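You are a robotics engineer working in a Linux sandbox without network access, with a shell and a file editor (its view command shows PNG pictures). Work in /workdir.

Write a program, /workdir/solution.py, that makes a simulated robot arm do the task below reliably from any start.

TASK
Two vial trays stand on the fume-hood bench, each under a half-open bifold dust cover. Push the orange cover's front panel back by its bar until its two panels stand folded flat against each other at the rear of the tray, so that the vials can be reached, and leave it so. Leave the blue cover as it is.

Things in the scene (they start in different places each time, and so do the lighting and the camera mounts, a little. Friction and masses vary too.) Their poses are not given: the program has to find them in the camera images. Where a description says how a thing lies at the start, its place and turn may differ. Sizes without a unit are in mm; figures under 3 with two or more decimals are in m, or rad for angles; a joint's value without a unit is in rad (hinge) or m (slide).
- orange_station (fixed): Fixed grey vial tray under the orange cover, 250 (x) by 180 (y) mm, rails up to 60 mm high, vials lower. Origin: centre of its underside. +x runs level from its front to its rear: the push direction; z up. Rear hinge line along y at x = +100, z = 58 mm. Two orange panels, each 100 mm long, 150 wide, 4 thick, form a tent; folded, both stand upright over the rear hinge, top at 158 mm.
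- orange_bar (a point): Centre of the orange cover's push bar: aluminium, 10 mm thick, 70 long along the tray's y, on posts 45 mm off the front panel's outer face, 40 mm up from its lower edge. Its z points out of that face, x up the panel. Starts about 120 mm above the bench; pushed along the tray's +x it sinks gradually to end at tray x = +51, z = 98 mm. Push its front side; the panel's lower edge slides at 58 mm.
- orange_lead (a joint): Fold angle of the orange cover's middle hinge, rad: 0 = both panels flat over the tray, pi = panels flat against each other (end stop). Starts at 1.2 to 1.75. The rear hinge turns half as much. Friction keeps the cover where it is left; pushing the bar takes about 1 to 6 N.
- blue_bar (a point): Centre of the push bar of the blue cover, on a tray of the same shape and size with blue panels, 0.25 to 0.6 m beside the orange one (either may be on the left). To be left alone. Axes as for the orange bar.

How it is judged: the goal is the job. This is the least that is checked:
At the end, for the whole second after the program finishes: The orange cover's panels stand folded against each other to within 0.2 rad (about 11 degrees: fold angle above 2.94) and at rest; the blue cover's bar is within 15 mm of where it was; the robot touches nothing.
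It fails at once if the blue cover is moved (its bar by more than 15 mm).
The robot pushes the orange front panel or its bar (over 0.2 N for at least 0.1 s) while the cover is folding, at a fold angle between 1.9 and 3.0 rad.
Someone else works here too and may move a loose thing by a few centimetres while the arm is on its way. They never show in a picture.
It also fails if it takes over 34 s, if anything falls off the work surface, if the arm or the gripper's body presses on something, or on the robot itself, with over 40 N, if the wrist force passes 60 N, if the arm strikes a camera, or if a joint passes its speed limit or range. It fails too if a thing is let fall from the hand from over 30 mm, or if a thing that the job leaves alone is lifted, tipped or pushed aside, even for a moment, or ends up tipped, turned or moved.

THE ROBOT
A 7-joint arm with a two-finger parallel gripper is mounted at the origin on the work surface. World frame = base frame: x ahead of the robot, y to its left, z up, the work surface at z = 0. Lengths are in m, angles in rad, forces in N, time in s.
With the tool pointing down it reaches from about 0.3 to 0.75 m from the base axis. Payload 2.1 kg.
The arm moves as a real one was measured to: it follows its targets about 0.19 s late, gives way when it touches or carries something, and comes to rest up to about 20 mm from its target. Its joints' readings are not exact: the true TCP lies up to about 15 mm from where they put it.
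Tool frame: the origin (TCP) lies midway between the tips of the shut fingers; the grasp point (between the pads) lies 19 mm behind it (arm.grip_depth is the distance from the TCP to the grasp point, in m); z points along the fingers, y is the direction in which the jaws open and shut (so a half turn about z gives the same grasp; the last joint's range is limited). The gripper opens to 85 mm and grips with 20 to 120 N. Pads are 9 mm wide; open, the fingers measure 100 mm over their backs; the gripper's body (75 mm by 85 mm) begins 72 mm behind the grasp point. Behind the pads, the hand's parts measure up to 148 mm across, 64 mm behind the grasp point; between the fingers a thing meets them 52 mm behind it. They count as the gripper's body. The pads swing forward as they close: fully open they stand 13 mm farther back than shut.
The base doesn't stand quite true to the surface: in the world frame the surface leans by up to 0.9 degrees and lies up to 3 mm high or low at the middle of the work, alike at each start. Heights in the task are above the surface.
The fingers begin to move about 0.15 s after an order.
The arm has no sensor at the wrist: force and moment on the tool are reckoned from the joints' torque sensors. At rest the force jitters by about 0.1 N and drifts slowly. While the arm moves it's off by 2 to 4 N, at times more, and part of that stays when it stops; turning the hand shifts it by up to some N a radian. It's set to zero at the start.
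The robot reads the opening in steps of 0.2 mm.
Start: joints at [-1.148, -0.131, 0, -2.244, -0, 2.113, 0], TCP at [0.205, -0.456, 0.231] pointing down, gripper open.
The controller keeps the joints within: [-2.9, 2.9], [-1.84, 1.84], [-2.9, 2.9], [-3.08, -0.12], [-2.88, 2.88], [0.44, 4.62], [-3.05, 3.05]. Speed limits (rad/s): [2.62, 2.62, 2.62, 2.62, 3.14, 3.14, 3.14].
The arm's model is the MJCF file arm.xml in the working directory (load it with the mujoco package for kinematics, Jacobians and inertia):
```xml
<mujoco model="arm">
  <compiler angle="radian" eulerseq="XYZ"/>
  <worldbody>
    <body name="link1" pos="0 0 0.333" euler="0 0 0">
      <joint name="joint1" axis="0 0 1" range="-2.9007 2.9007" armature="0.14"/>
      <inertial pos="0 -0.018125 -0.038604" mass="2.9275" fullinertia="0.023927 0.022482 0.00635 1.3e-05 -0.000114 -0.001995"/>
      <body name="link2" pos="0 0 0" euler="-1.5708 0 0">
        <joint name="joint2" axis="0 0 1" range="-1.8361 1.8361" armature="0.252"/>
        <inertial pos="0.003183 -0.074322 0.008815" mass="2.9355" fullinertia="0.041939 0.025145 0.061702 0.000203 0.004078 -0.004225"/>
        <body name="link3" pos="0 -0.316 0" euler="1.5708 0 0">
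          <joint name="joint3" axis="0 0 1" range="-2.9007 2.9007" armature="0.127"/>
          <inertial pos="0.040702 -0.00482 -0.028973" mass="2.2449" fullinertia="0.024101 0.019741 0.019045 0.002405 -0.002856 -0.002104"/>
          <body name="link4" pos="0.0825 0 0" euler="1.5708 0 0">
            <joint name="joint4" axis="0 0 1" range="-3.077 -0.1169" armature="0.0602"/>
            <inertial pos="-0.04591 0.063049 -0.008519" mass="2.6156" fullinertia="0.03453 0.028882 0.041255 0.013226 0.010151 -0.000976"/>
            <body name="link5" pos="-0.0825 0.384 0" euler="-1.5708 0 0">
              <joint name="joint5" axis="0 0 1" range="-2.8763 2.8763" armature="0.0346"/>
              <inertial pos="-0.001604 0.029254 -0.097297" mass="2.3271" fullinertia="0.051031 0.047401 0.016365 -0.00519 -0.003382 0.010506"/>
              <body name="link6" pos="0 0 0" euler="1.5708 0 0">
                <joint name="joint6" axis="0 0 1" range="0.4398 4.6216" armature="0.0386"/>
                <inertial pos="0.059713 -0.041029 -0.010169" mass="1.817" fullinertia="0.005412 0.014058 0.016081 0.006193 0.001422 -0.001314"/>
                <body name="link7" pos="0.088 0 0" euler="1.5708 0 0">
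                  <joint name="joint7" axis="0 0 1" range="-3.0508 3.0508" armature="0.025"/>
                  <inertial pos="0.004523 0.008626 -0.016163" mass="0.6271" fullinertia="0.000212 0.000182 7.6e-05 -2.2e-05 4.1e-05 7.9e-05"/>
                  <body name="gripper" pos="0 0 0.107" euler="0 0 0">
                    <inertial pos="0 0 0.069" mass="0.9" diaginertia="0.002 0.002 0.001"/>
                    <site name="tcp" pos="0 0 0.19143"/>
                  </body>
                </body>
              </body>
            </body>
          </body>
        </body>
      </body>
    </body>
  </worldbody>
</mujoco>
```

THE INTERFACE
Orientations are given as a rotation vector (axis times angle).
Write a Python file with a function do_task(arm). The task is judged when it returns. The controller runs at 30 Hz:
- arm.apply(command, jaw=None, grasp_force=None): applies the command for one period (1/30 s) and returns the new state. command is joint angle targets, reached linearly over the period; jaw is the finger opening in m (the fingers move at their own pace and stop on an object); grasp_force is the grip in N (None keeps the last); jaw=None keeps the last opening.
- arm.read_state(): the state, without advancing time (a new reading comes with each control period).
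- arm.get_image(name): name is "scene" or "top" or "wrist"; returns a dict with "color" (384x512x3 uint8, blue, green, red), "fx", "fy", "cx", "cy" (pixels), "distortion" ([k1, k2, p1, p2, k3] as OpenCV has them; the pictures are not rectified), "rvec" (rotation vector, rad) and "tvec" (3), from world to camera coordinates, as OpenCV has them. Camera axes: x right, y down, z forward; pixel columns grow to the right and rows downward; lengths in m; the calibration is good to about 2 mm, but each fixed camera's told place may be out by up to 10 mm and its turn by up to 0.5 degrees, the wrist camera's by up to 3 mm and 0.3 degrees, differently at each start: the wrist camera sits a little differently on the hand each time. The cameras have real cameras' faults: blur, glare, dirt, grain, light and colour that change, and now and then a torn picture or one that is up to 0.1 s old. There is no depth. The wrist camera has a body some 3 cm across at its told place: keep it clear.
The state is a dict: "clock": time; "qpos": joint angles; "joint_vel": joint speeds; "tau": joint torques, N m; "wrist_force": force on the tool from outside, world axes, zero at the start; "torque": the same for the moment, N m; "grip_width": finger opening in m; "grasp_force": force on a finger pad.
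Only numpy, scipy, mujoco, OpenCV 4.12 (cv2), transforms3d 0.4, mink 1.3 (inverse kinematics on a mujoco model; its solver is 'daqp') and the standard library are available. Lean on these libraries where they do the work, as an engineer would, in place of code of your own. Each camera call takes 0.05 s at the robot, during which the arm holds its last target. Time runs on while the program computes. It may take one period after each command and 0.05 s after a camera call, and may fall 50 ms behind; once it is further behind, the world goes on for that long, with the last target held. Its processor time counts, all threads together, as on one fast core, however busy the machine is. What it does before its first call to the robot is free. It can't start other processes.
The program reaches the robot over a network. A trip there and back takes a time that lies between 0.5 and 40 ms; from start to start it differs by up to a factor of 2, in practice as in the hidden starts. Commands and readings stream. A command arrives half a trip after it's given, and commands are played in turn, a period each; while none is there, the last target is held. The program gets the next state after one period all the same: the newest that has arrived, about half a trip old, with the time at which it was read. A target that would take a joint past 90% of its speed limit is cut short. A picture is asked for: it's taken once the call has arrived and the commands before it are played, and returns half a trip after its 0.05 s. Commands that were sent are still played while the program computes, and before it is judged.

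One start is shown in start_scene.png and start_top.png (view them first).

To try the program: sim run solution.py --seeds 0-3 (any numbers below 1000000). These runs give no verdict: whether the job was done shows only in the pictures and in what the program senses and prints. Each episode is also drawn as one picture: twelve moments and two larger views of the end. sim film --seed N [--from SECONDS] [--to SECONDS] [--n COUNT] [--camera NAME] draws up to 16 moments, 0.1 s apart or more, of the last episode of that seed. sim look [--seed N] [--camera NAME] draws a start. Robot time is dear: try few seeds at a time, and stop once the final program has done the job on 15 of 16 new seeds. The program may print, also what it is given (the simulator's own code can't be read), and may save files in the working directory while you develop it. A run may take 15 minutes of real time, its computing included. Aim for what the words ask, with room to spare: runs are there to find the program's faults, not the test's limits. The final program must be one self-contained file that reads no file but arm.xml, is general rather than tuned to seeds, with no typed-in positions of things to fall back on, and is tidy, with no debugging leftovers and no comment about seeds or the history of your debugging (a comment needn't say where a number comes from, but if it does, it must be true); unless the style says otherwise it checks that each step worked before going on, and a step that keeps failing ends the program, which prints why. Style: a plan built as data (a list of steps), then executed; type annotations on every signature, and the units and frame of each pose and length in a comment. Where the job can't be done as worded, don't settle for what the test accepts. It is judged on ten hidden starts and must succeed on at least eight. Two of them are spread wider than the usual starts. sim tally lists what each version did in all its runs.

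View /workdir/start_scene.png

View /workdir/start_top.png

```bash
cd /workdir; ls -la; sim --help; nproc; python -V
```

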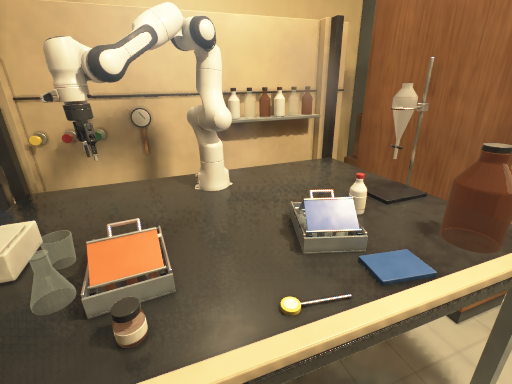

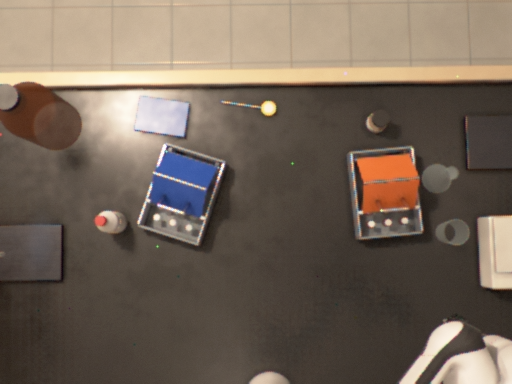

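```text
total 476
drwxr-xr-x  3 agent agent   4096 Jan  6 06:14 .
drwxr-xr-x 23 root  root    4096 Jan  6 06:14 ..
-rw-r--r--  1 agent agent   2519 Jan  1  1970 arm.xml
drwxr-xr-x  2 agent agent   4096 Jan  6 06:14 pics
-rw-r--r--  1 agent agent 228847 Jan  1  1970 start_scene.png
-rw-r--r--  1 agent agent 238458 Jan  1  1970 start_top.png
usage: sim [-h] {run,look,film,tally} ...

positional arguments:
  {run,look,film,tally}

options:
  -h, --help            show this help message and exit
4
Python 3.13.15
```

```bash
cd /workdir; for c in run look film tally; do sim $c --help; done; ls pics; sim look --seed 1; sim look --seed 2 --camera top; ls -R .
```

```text
usage: sim run [-h] [--seeds SEEDS] [--film] program

positional arguments:
  program

options:
  -h, --help     show this help message and exit
  --seeds SEEDS
  --film
usage: sim look [-h] [--seed SEED] [--camera CAMERA]

options:
  -h, --help       show this help message and exit
  --seed SEED
  --camera CAMERA
usage: sim film [-h] [--seed SEED] [--from START] [--to STOP] [--n N]
                [--camera CAMERA]

options:
  -h, --help       show this help message and exit
  --seed SEED
  --from START
  --to STOP
  --n N
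  --camera CAMERA
usage: sim tally [-h] [program]

positional arguments:
  program

options:
  -h, --help  show this help message and exit
picture: /workdir/pics/look_1.png
picture: /workdir/pics/look_2.png
.:
arm.xml
pics
start_scene.png
start_top.png

./pics:
look_1.png
look_2.png
```

View /workdir/pics/look_1.png

View /workdir/pics/look_2.png

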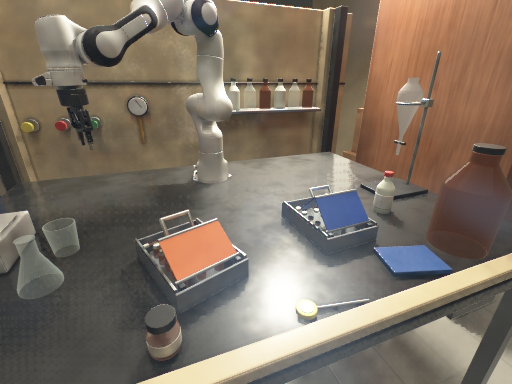

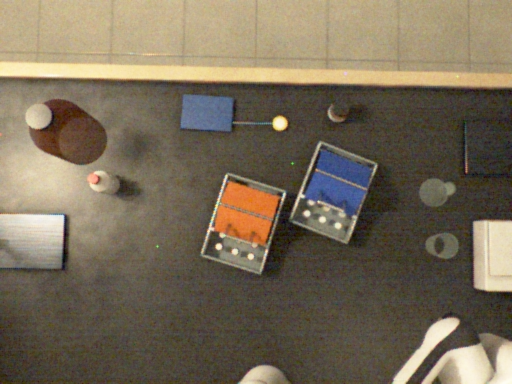

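```bash
cd /workdir; mkdir -p dev data; cat > dev/cap.py <<'E'
import pickle, time, numpy as np, os
def do_task(arm):
    d={n:arm.get_image(n) for n in ("scene","top","wrist")}
    d['state']=arm.read_state()
    print(d['state'], arm.grip_depth)
    for n in ("scene","top","wrist"): print(n,{k:v for k,v in d[n].items() if k!='color'})
    pickle.dump(d,open('data/cap_%d.pkl'%len(os.listdir('data')),'wb'))
E
sim run dev/cap.py --seeds 0-1; ls data pics
```

```text
seed 0: ran (1.45 s)
  peaks (forces smoothed over 0.04 s; joint_speed as a share of its limit): {'wrist_N': 0.05, 'joint_speed': 0.0}
  printed:
    {'clock': 0.15, 'qpos': array([-1.14800031e+00, -1.23997779e-01,  3.18455924e-05, -2.24300774e+00,
            2.27067106e-06,  2.11276649e+00, -4.71676922e-07]), 'joint_vel': array([ 0.00154739,  0.00216477,  0.00171839,  0.00255634, -0.00208908,
           -0.00082582,  0.000706  ]), 'tau': array([ 9.91788580e-02, -2.74384612e+01, -9.63610851e-03,  2.36020448e+01,
            7.00789610e-01,  2.45938329e+00,  6.41947067e-03]), 'wrist_force': array([ 0.02569364, -0.01365776, -0.04237   ]), 'torque': array([ 0.00496073, -0.00083012, -0.00087557]), 'grasp_force': 0.0, 'grip_width': 0.085488} 0.0187
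    scene {'fx': 264.21333333333337, 'fy': 264.21333333333337, 'cx': 255.5, 'cy': 191.5, 'distortion': array([-0.0033,  0.0014,  0.    ,  0.    ,  0.    ]), 'rvec': array([ 1.70247937,  1.22009808, -0.77017803]), 'tvec': array([-0.18153218, -0.08156538,  1.28831814])}
    top {'fx': 484.05333333333334, 'fy': 484.05333333333334, 'cx': 268.94, 'cy': 202.91333333333333, 'distortion': array([-0.0024,  0.    ,  0.    ,  0.    ,  0.    ]), 'rvec': array([ 2.17836485, -2.20070359,  0.06881019]), 'tvec': array([0.0029384 , 0.5478049 , 1.38587247])}
    wrist {'fx': 392.40000000000003, 'fy': 392.40000000000003, 'cx': 253.036, 'cy': 173.66, 'distortion': array([-0.,  0.,  0.,  0.,  0.]), 'rvec': array([-2.81815384, -0.60537802, -0.08191176]), 'tvec': array([-0.01856191, -0.51617941,  0.27585463])}
seed 1: ran (1.45 s)
  peaks (forces smoothed over 0.04 s; joint_speed as a share of its limit): {'wrist_N': 0.05, 'joint_speed': 0.0}
  printed:
    {'clock': 0.15, 'qpos': array([-1.14800035e+00, -1.23993605e-01,  2.88281646e-05, -2.24300570e+00,
            8.62304195e-07,  2.11276659e+00,  3.03711724e-06]), 'joint_vel': array([-2.37081862e-03, -3.01975920e-03,  2.26612462e-03,  8.94907327e-05,
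           -9.77432484e-04, -1.58634040e-03,  8.35639176e-04]), 'tau': array([ 1.43895280e-01, -2.74680050e+01,  1.82146447e-02,  2.36313648e+01,
            6.94660079e-01,  2.50392732e+00,  5.42928390e-02]), 'wrist_force': array([ 0.0193573 , -0.02309669, -0.03963977]), 'torque': array([-0.00183167, -0.0012035 , -0.00018096]), 'grasp_force': 0.0, 'grip_width': 0.085488} 0.0187
    scene {'fx': 264.21333333333337, 'fy': 264.21333333333337, 'cx': 255.5, 'cy': 191.5, 'distortion': array([-0.0033,  0.0014,  0.    ,  0.    ,  0.    ]), 'rvec': array([ 1.68275926,  1.16507215, -0.76540728]), 'tvec': array([-0.20769679, -0.06877995,  1.27796302])}
    top {'fx': 484.05333333333334, 'fy': 484.05333333333334, 'cx': 268.94, 'cy': 202.91333333333333, 'distortion': array([-0.0024,  0.    ,  0.    ,  0.    ,  0.    ]), 'rvec': array([ 2.15956044, -2.20383553,  0.07156203]), 'tvec': array([0.02874796, 0.53897103, 1.40032109])}
    wrist {'fx': 392.40000000000003, 'fy': 392.40000000000003, 'cx': 253.036, 'cy': 173.66, 'distortion': array([-0.,  0.,  0.,  0.,  0.]), 'rvec': array([-2.81815384, -0.60537802, -0.08191176]), 'tvec': array([-0.0185651 , -0.51617898,  0.27585164])}
2 run
data:
cap_0.pkl
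cap_1.pkl

pics:
look_1.png
look_2.png
```

```bash
cd /workdir; cat > dev/a.py <<'E'
import pickle, numpy as np, cv2, mujoco
from scipy.spatial.transform import Rotation as R
np.set_printoptions(precision=4,suppress=True)
m=mujoco.MjModel.from_xml_path('arm.xml'); D=mujoco.MjData(m)
ims=[]
for i in range(2):
    d=pickle.load(open(f'data/cap_{i}.pkl','rb'))
    D.qpos[:]=d['state']['qpos']; mujoco.mj_kinematics(m,D)
    p=D.site_xpos[0]; Rt=D.site_xmat[0].reshape(3,3)
    print(p,Rt)
    for n in ("scene","top","wrist"):
        c=d[n]; Rc=R.from_rotvec(c['rvec']).as_matrix(); pc=-Rc.T@c['tvec']
        print(n,pc)
    print(Rt.T@(pc-p)); print(Rt.T@Rc.T)
    ims.append(d['wrist']['color'])
cv2.imwrite('pics/t.png',np.hstack(ims))
E
python dev/a.py
```

View /workdir/pics/t.png

```text
[ 0.205  -0.4556  0.2281] [[ 0.4103 -0.9119 -0.0026]
 [-0.9119 -0.4103  0.0057]
 [-0.0062 -0.     -1.    ]]
scene [ 1.1995 -0.2429  0.4281]
top [0.4375 0.01   1.4355]
wrist [ 0.1917 -0.3812  0.4011]
[-0.0745 -0.0184 -0.1725]
[[-0.0005  0.9637  0.2671]
 [-1.     -0.0002 -0.0011]
 [-0.001  -0.2671  0.9637]]
[ 0.205  -0.4556  0.2281] [[ 0.4103 -0.9119 -0.0026]
 [-0.9119 -0.4103  0.0057]
 [-0.0062 -0.     -1.    ]]
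scene [ 1.1952 -0.2227  0.4704]
top [ 0.4598 -0.0021  1.4175]
wrist [ 0.1917 -0.3812  0.4011]
[-0.0745 -0.0184 -0.1725]
[[-0.0005  0.9637  0.2671]
 [-1.     -0.0002 -0.0011]
 [-0.001  -0.2671  0.9637]]
```

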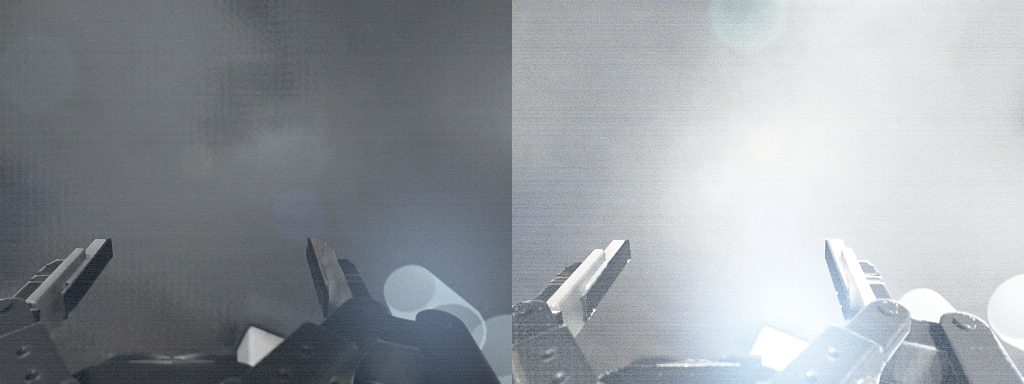

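```bash
cd /workdir; for s in $(seq 3 18); do sim look --seed $s --camera top >/dev/null; done; python -c "
import cv2,numpy as np
I=[cv2.imread(f'pics/look_{s}.png')[50:330] for s in range(3,19)]
cv2.imwrite('pics/t.png',np.vstack([np.hstack(I[i:i+4]) for i in range(0,16,4)]))"
```

View /workdir/pics/t.png

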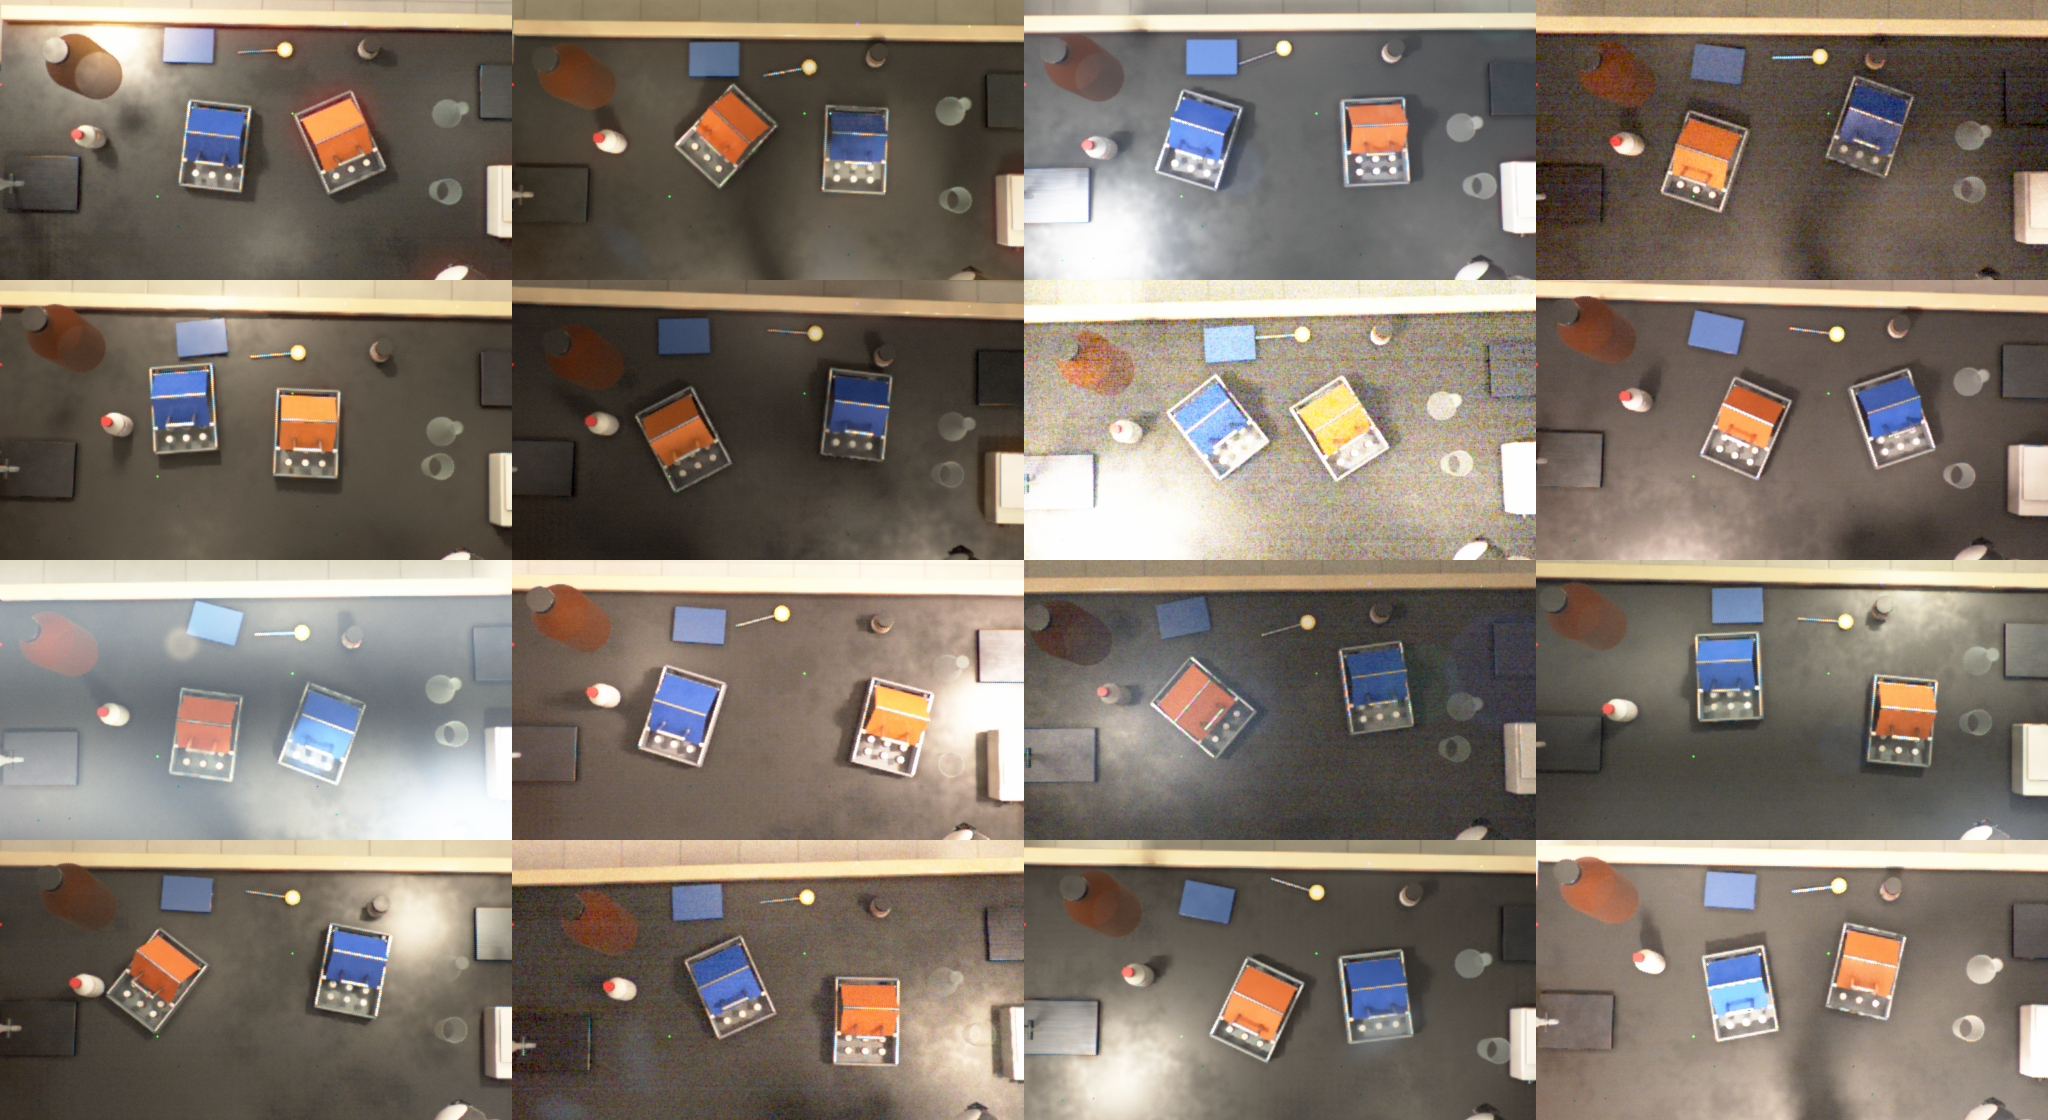

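```bash
cd /workdir; cat > dev/coarse.py <<'E'
import cv2, numpy as np
from scipy.spatial.transform import Rotation
from scipy.ndimage import maximum_filter
def project(pic, pts):
    K=np.array([[pic['fx'],0,pic['cx']],[0,pic['fy'],pic['cy']],[0,0,1]])
    c=pts@Rotation.from_rotvec(pic['rvec']).as_matrix().T+pic['tvec']
    xy=c[...,:2]/c[...,2:]
    r2=(xy**2).sum(-1,keepdims=True); k1,k2,p1,p2,k3=pic['distortion']
    return xy*(1+r2*(k1+r2*(k2+r2*k3)))*[pic['fx'],pic['fy']]+[pic['cx'],pic['cy']]
def warmth(img):
    b,g,r=cv2.split(img)
    return (r-b)/(r+b+30)
CELL=0.003
def plan_view(pic,img,centre,yaw,half,z):
    u=np.arange(-half,half+1)*CELL
    X,Y=np.meshgrid(u,u,indexing='ij')
    c,s=np.cos(yaw),np.sin(yaw)
    P=np.stack([centre[0]+c*X-s*Y,centre[1]+s*X+c*Y,np.full_like(X,z)],-1)
    uv=project(pic,P).astype(np.float32)
    return cv2.remap(img,uv[...,0],uv[...,1],cv2.INTER_LINEAR,borderMode=cv2.BORDER_REPLICATE),P
def detect(pic):
    img=cv2.GaussianBlur(pic['color'].astype(np.float32),(0,0),0.7)
    w=warmth(img)
    g=np.log(img.mean(2)+20)
    lines=cv2.morphologyEx(g,cv2.MORPH_TOPHAT,cv2.getStructuringElement(cv2.MORPH_ELLIPSE,(7,7)))
    lines=np.minimum(lines,np.percentile(lines,98))
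    lines/=lines.max()
    W,P=plan_view(pic,w,(0.3,0),0,250,0.09)
    blob=cv2.GaussianBlur(W,(0,0),0.035/CELL)-cv2.GaussianBlur(W,(0,0),0.09/CELL)
    r=np.hypot(P[...,0],P[...,1])
    pk=np.argwhere((blob==maximum_filter(blob,31))&(r>0.25)&(r<0.9))
    pk=sorted(pk,key=lambda p:-blob[tuple(p)])[:4]
    out=[]
    for p in pk:
        c=P[tuple(p)]
        if blob[tuple(p)]<0.3*blob[tuple(pk[0])]: continue
        # ray to rail height
        L,PP=plan_view(pic,lines,c,0,80,0.058)
        best=None
        for yaw in np.radians(np.arange(0,180,2.)):
            M=cv2.getRotationMatrix2D((80,80),-np.degrees(yaw),1)
            Lr=cv2.warpAffine(L,M,(161,161))
            a,b=40,29
            along=cv2.blur(Lr,(1,2*a+1)); across=cv2.blur(Lr,(2*b+1,1))
            n=22
            win=lambda A,i,j:A[80-n+i:81+n+i,80-n+j:81+n+j]
            S=(win(along,0,b)*win(along,0,-b)*win(across,a,0)*win(across,-a,0)).clip(0)**.25
            i,j=np.unravel_index(S.argmax(),S.shape)
            if best is None or S[i,j]>best[0]:
                d=np.array([i-n,j-n])*CELL
                best=(S[i,j],c[:2]+np.array([[np.cos(yaw),-np.sin(yaw)],[np.sin(yaw),np.cos(yaw)]])@d,yaw)
        s,o,yaw=best
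        off=(c[:2]-o)@[np.cos(yaw),np.sin(yaw)]
        if off<0: yaw-=np.pi
        out.append((s,blob[tuple(p)],o,yaw,abs(off)))
    return sorted(out,key=lambda t:-t[0])
if __name__=='__main__':
    import pickle,time
    pic=pickle.load(open('data/cap_0.pkl','rb'))['top']
    T=[]
    for s in range(3,19):
        pic['color']=cv2.imread(f'pics/look_{s}.png')
        t=time.process_time(); r=detect(pic); t=time.process_time()-t
        print(s,round(t,2),[(round(float(a),2),round(float(b),2),o.round(3).tolist(),round(np.degrees(y)),round(f*1000)) for a,b,o,y,f in r])
        _,_,o,y,_=r[0]; R=Rotation.from_rotvec([0,0,y]).as_matrix()
        q=np.array([[-.125,-.09,.06],[.125,-.09,.06],[.16,0,.06],[.125,.09,.06],[-.125,.09,.06]])@R.T+[*o,0]
        im=pic['color'].copy(); cv2.polylines(im,[project(pic,q).round().astype(np.int32)],True,(0,255,0)); T.append(im[50:330])
    cv2.imwrite('pics/t.png',np.vstack([np.hstack(T[i:i+4]) for i in range(0,16,4)]))
E
python dev/coarse.py
```

View /workdir/pics/t.png

```text
3 0.37 [(0.88, 0.2, [0.566, -0.185], -158, 3), (0.12, 0.06, [0.786, -0.032], 48, 66)]
4 0.33 [(0.87, 0.25, [0.593, 0.175], -44, 33), (0.14, 0.08, [0.092, -0.455], -86, 63)]
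5 0.26 [(0.89, 0.21, [0.567, -0.216], 0, 27)]
6 0.25 [(0.86, 0.22, [0.52, 0.305], -18, 57)]
7 0.25 [(0.89, 0.21, [0.537, -0.089], -4, 9)]
8 0.33 [(0.92, 0.22, [0.527, 0.299], 26, 30), (0.14, 0.08, [0.546, -0.693], -76, 42)]
9 0.47 [(0.82, 0.11, [0.547, -0.111], 32, 0), (0.52, 0.06, [0.688, 0.333], 38, 3), (0.48, 0.05, [0.676, 0.065], 124, 66), (0.22, 0.06, [0.01, -0.362], -162, 63)]
10 0.25 [(0.95, 0.2, [0.554, 0.188], -24, 57)]
11 0.25 [(0.89, 0.15, [0.479, 0.196], -8, 30)]
12 0.4 [(0.86, 0.16, [0.492, -0.3], -16, 12), (0.35, 0.06, [0.671, 0.259], -18, 18), (0.21, 0.05, [0.638, 0.28], 2, 66)]
13 0.47 [(0.95, 0.14, [0.56, 0.278], 48, 33), (0.6, 0.05, [0.524, -0.231], -172, 24), (0.45, 0.04, [0.599, -0.141], -176, 3), (0.36, 0.05, [-0.066, 0.684], 0, 66)]
14 0.24 [(0.92, 0.2, [0.51, -0.257], -6, 9)]
15 0.25 [(0.9, 0.22, [0.582, 0.337], -38, 33)]
16 0.25 [(0.87, 0.22, [0.45, -0.224], -2, 33)]
17 0.24 [(0.99, 0.22, [0.493, 0.122], -26, 48)]
18 0.33 [(0.91, 0.17, [0.599, -0.156], -14, 51), (0.39, 0.07, [0.688, 0.225], 8, 21)]
```

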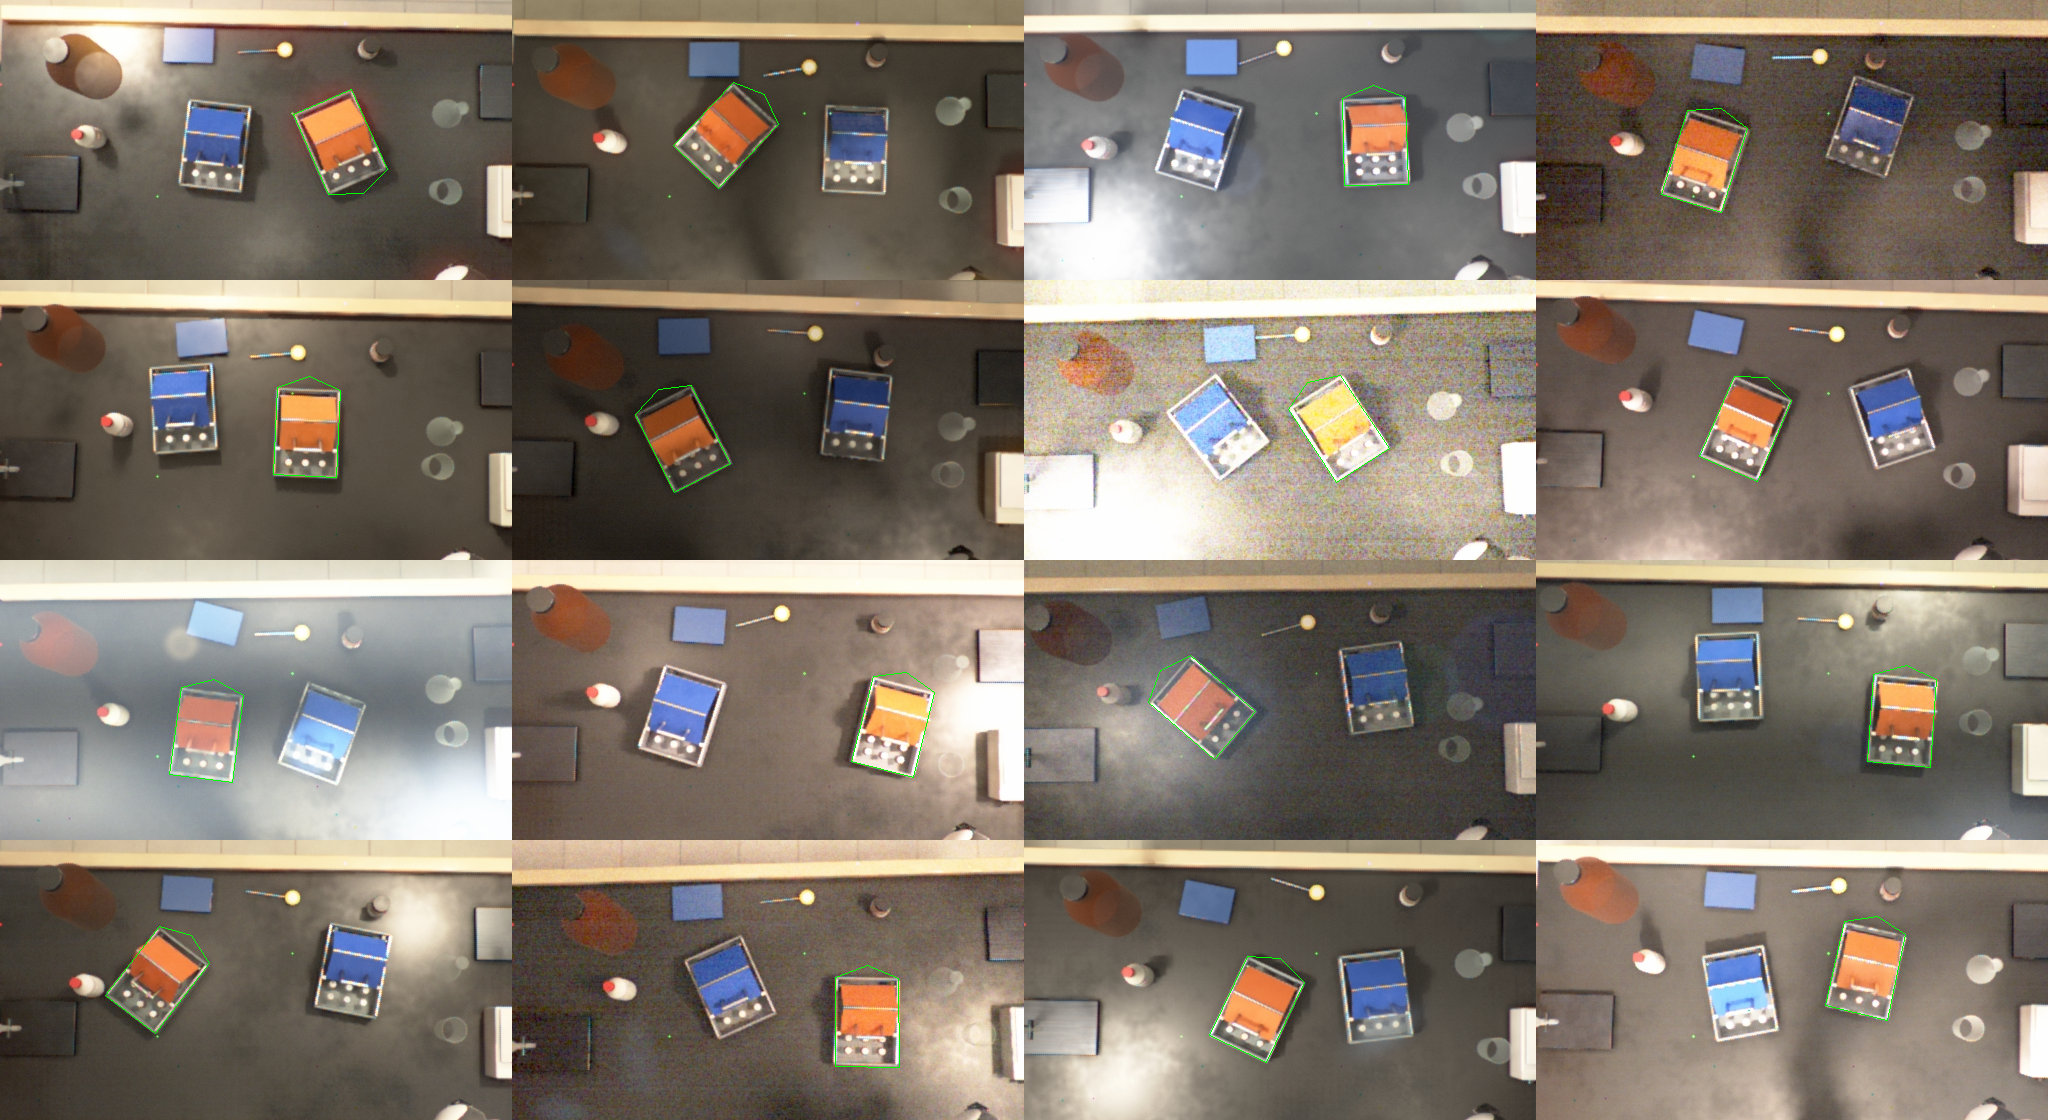

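```bash
cd /workdir; python - <<'E'
s=open('dev/coarse.py').read()
s=s[:s.index("if __name__")]
s=s.replace("""        off=(c[:2]-o)@[np.cos(yaw),np.sin(yaw)]
        if off<0: yaw-=np.pi
        out.append((s,blob[tuple(p)],o,yaw,abs(off)))""","""        V,_=plan_view(pic,w,o,yaw,30,0.07)
        off=V[-7:,10:-10].mean()-V[:7,10:-10].mean()
        if off<0: yaw-=np.pi
        out.append((s*blob[tuple(p)],s,o,yaw,abs(off)))""")
s+='''
import mink, mujoco, pickle, os
class Rob:
    def __init__(s,arm):
        s.arm=arm; s.m=mujoco.MjModel.from_xml_path('arm.xml'); s.c=mink.Configuration(s.m); s.d=mujoco.MjData(s.m)
        s.t=mink.FrameTask('tcp','site',1.,1.,lm_damping=1e-3); s.p=mink.PostureTask(s.m,1e-2)
        s.st=arm.read_state(); s.q=s.st['qpos'].copy(); s.p.set_target(s.q); s.log=[]
    def fk(s,q):
        s.d.qpos[:]=q; mujoco.mj_kinematics(s.m,s.d); return s.d.site_xpos[0].copy()
    def ik(s,p,yaw,n=30):
        R=Rotation.from_euler('xz',[np.pi,yaw]).as_matrix()
        s.t.set_target(mink.SE3.from_rotation_and_translation(mink.SO3.from_matrix(R),np.array(p)))
        q=s.q.copy(); q[0]=np.arctan2(p[1],p[0]); q[6]=q[0]-yaw; s.p.set_target(q)
        s.c.update(q)
        for _ in range(n): s.c.integrate_inplace(mink.solve_ik(s.c,[s.t,s.p],1.,'daqp',1e-6),1.)
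        return s.c.q.copy()
    def step(s,q,jaw=None):
        s.q=q; s.st=s.arm.apply(q,jaw); s.log.append((s.st['clock'],q,s.st['qpos'],s.st['wrist_force']))
    def move(s,q,T,jaw=None):
        q0=s.q.copy(); n=int(T*30)
        for i in range(1,n+1):
            u=i/n; s.step(q0+(q-q0)*u**3*(10-15*u+6*u*u),jaw)
def do_task(arm):
    r=Rob(arm); D={}
    D['top']=[arm.get_image('top') for _ in range(3)]; D['scene']=arm.get_image('scene')
    pic=dict(D['top'][0]); pic['color']=np.median([p['color'] for p in D['top']],0)
    res=detect(pic); print(res); _,_,o,yaw,_=res[0]; D['coarse']=(o,yaw)
    ex=np.array([np.cos(yaw),np.sin(yaw)]); D['w']=[]
    for x,z,T,jaw in [(0.03,0.28,3,0.085),(-0.03,0.22,1.2,0.085),(-0.085,0.17,1.2,0.)]:
        q=r.ik([*(o+ex*x),z],yaw); r.move(q,T,jaw); r.move(q,0.7)
        print(r.st['clock'],(r.fk(r.st['qpos'])-r.fk(q)).round(4),(r.st['qpos']-q).round(4),r.st['wrist_force'].round(1))
        D['w'].append(([arm.get_image('wrist') for _ in range(3)],r.st))
    D['log']=r.log
    pickle.dump(D,open('data/v_%d.pkl'%round(o[1]*1e4),'wb')); print('v_%d'%round(o[1]*1e4))
'''
open('dev/views.py','w').write(s)
E
sim run dev/views.py --seeds 9,11,1,6 || sim run dev/views.py --seeds 9
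```

```text
seed 9: ran (9.55 s, 0.08 s of it while the program computed)
  peaks (forces smoothed over 0.04 s; joint_speed as a share of its limit): {'wrist_N': 0.69, 'joint_speed': 0.23}
  printed:
    [(np.float32(0.12402993), np.float32(0.8863758), array([ 0.56520577, -0.1245    ]), np.float64(0.5235987755982988), np.float32(0.31567132)), (np.float32(0.03192298), np.float32(0.53893965), array([0.71132193, 0.31840749]), np.float64(0.6283185307179586), np.float32(0.41974562)), (np.float32(0.029128361), np.float32(0.4818362), array([0.69589669, 0.05196211]), np.float64(-0.9773843811168246), np.float32(0.040766656)), (np.float32(0.0072226212), np.float32(0.15177043), array([ 0.05091015, -0.41222756]), np.float64(3.036872898470133), np.float32(0.016730022))]
    3.9833 [ 0.0012  0.0006 -0.0064] [-0.0077 -0.0056  0.0089 -0.0272  0.      0.0353  0.0188] [-1.5  1.5 -2.7]
    6.0417 [ 0.0044  0.0021 -0.0061] [ 0.0012  0.035   0.0043  0.0336  0.     -0.0218  0.0212] [-1.   1.6 -1.5]
    8.0917 [ 0.0043  0.0021 -0.0066] [ 0.0021  0.036   0.0042  0.032   0.     -0.02    0.0216] [-1.2  1.8 -1.2]
    v_-1245
seed 11: ran (9.47 s)
  peaks (forces smoothed over 0.04 s; joint_speed as a share of its limit): {'wrist_N': 0.83, 'joint_speed': 0.37}
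  printed:
    [(np.float32(0.13758065), np.float32(0.9054818), array([0.47384524, 0.20178687]), np.float64(-0.13962634015954611), np.float32(0.23149729))]
    3.9083 [ 0.0017 -0.0006 -0.0064] [-0.0122 -0.0048  0.01   -0.0258  0.      0.0362 -0.0157] [ 1.1 -1.1  0. ]
    5.9583 [ 0.0036 -0.0007 -0.0051] [-0.014   0.0335  0.01    0.0289  0.     -0.0195 -0.0193] [ 1.7 -0.5  0.6]
    8.0167 [ 0.0033 -0.001  -0.0054] [-0.0147  0.0348  0.01    0.0272  0.     -0.0175 -0.0198] [ 2.1 -0.7  1. ]
    v_2018
seed 1: ran (9.47 s)
  peaks (forces smoothed over 0.04 s; joint_speed as a share of its limit): {'wrist_N': 0.68, 'joint_speed': 0.21}
  printed:
    [(np.float32(0.17809448), np.float32(0.87065446), array([ 0.61883491, -0.17927144]), np.float64(0.3141592653589793), np.float32(0.4077796))]
    3.9083 [ 0.0014  0.001  -0.0061] [-0.0065 -0.008   0.0087 -0.0305  0.      0.0355  0.0191] [ 0.7  5.2 -0.4]
    5.9583 [ 0.0052  0.0019 -0.0065] [ 0.      0.0357  0.0053  0.0379  0.     -0.0225  0.021 ] [1.  4.4 0.8]
    8.0083 [ 0.005   0.0018 -0.007 ] [ 0.001   0.0359  0.0048  0.0352  0.     -0.0211  0.0213] [1.5 4.  0.6]
    v_-1793
seed 6: ran (9.52 s, 0.05 s of it while the program computed)
  peaks (forces smoothed over 0.04 s; joint_speed as a share of its limit): {'wrist_N': 0.99, 'joint_speed': 0.39}
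  printed:
    [(np.float32(0.18673684), np.float32(0.8685335), array([0.5177159 , 0.27783375]), np.float64(-0.3141592653589793), np.float32(0.48008916))]
    3.9583 [ 0.0012  0.0002 -0.0062] [-0.0111 -0.0066  0.0105 -0.0281  0.      0.0361 -0.0155] [-1.4 -1.4 -0.6]
    6.0083 [ 0.004   0.0009 -0.006 ] [-0.0129  0.0342  0.0105  0.0334  0.     -0.021  -0.0183] [-2.4  0.   0.4]
    8.0583 [ 0.0038  0.0008 -0.0065] [-0.0136  0.0349  0.0105  0.0317  0.     -0.0192 -0.0187] [-1.9  0.1  0.7]
    v_2778
seed 1 drawn, picture: /workdir/pics/film_6_1.png
seed 6 drawn, picture: /workdir/pics/film_6_6.png
seed 9 drawn, picture: /workdir/pics/film_6_9.png
seed 11 drawn, picture: /workdir/pics/film_6_11.png
4 run
```

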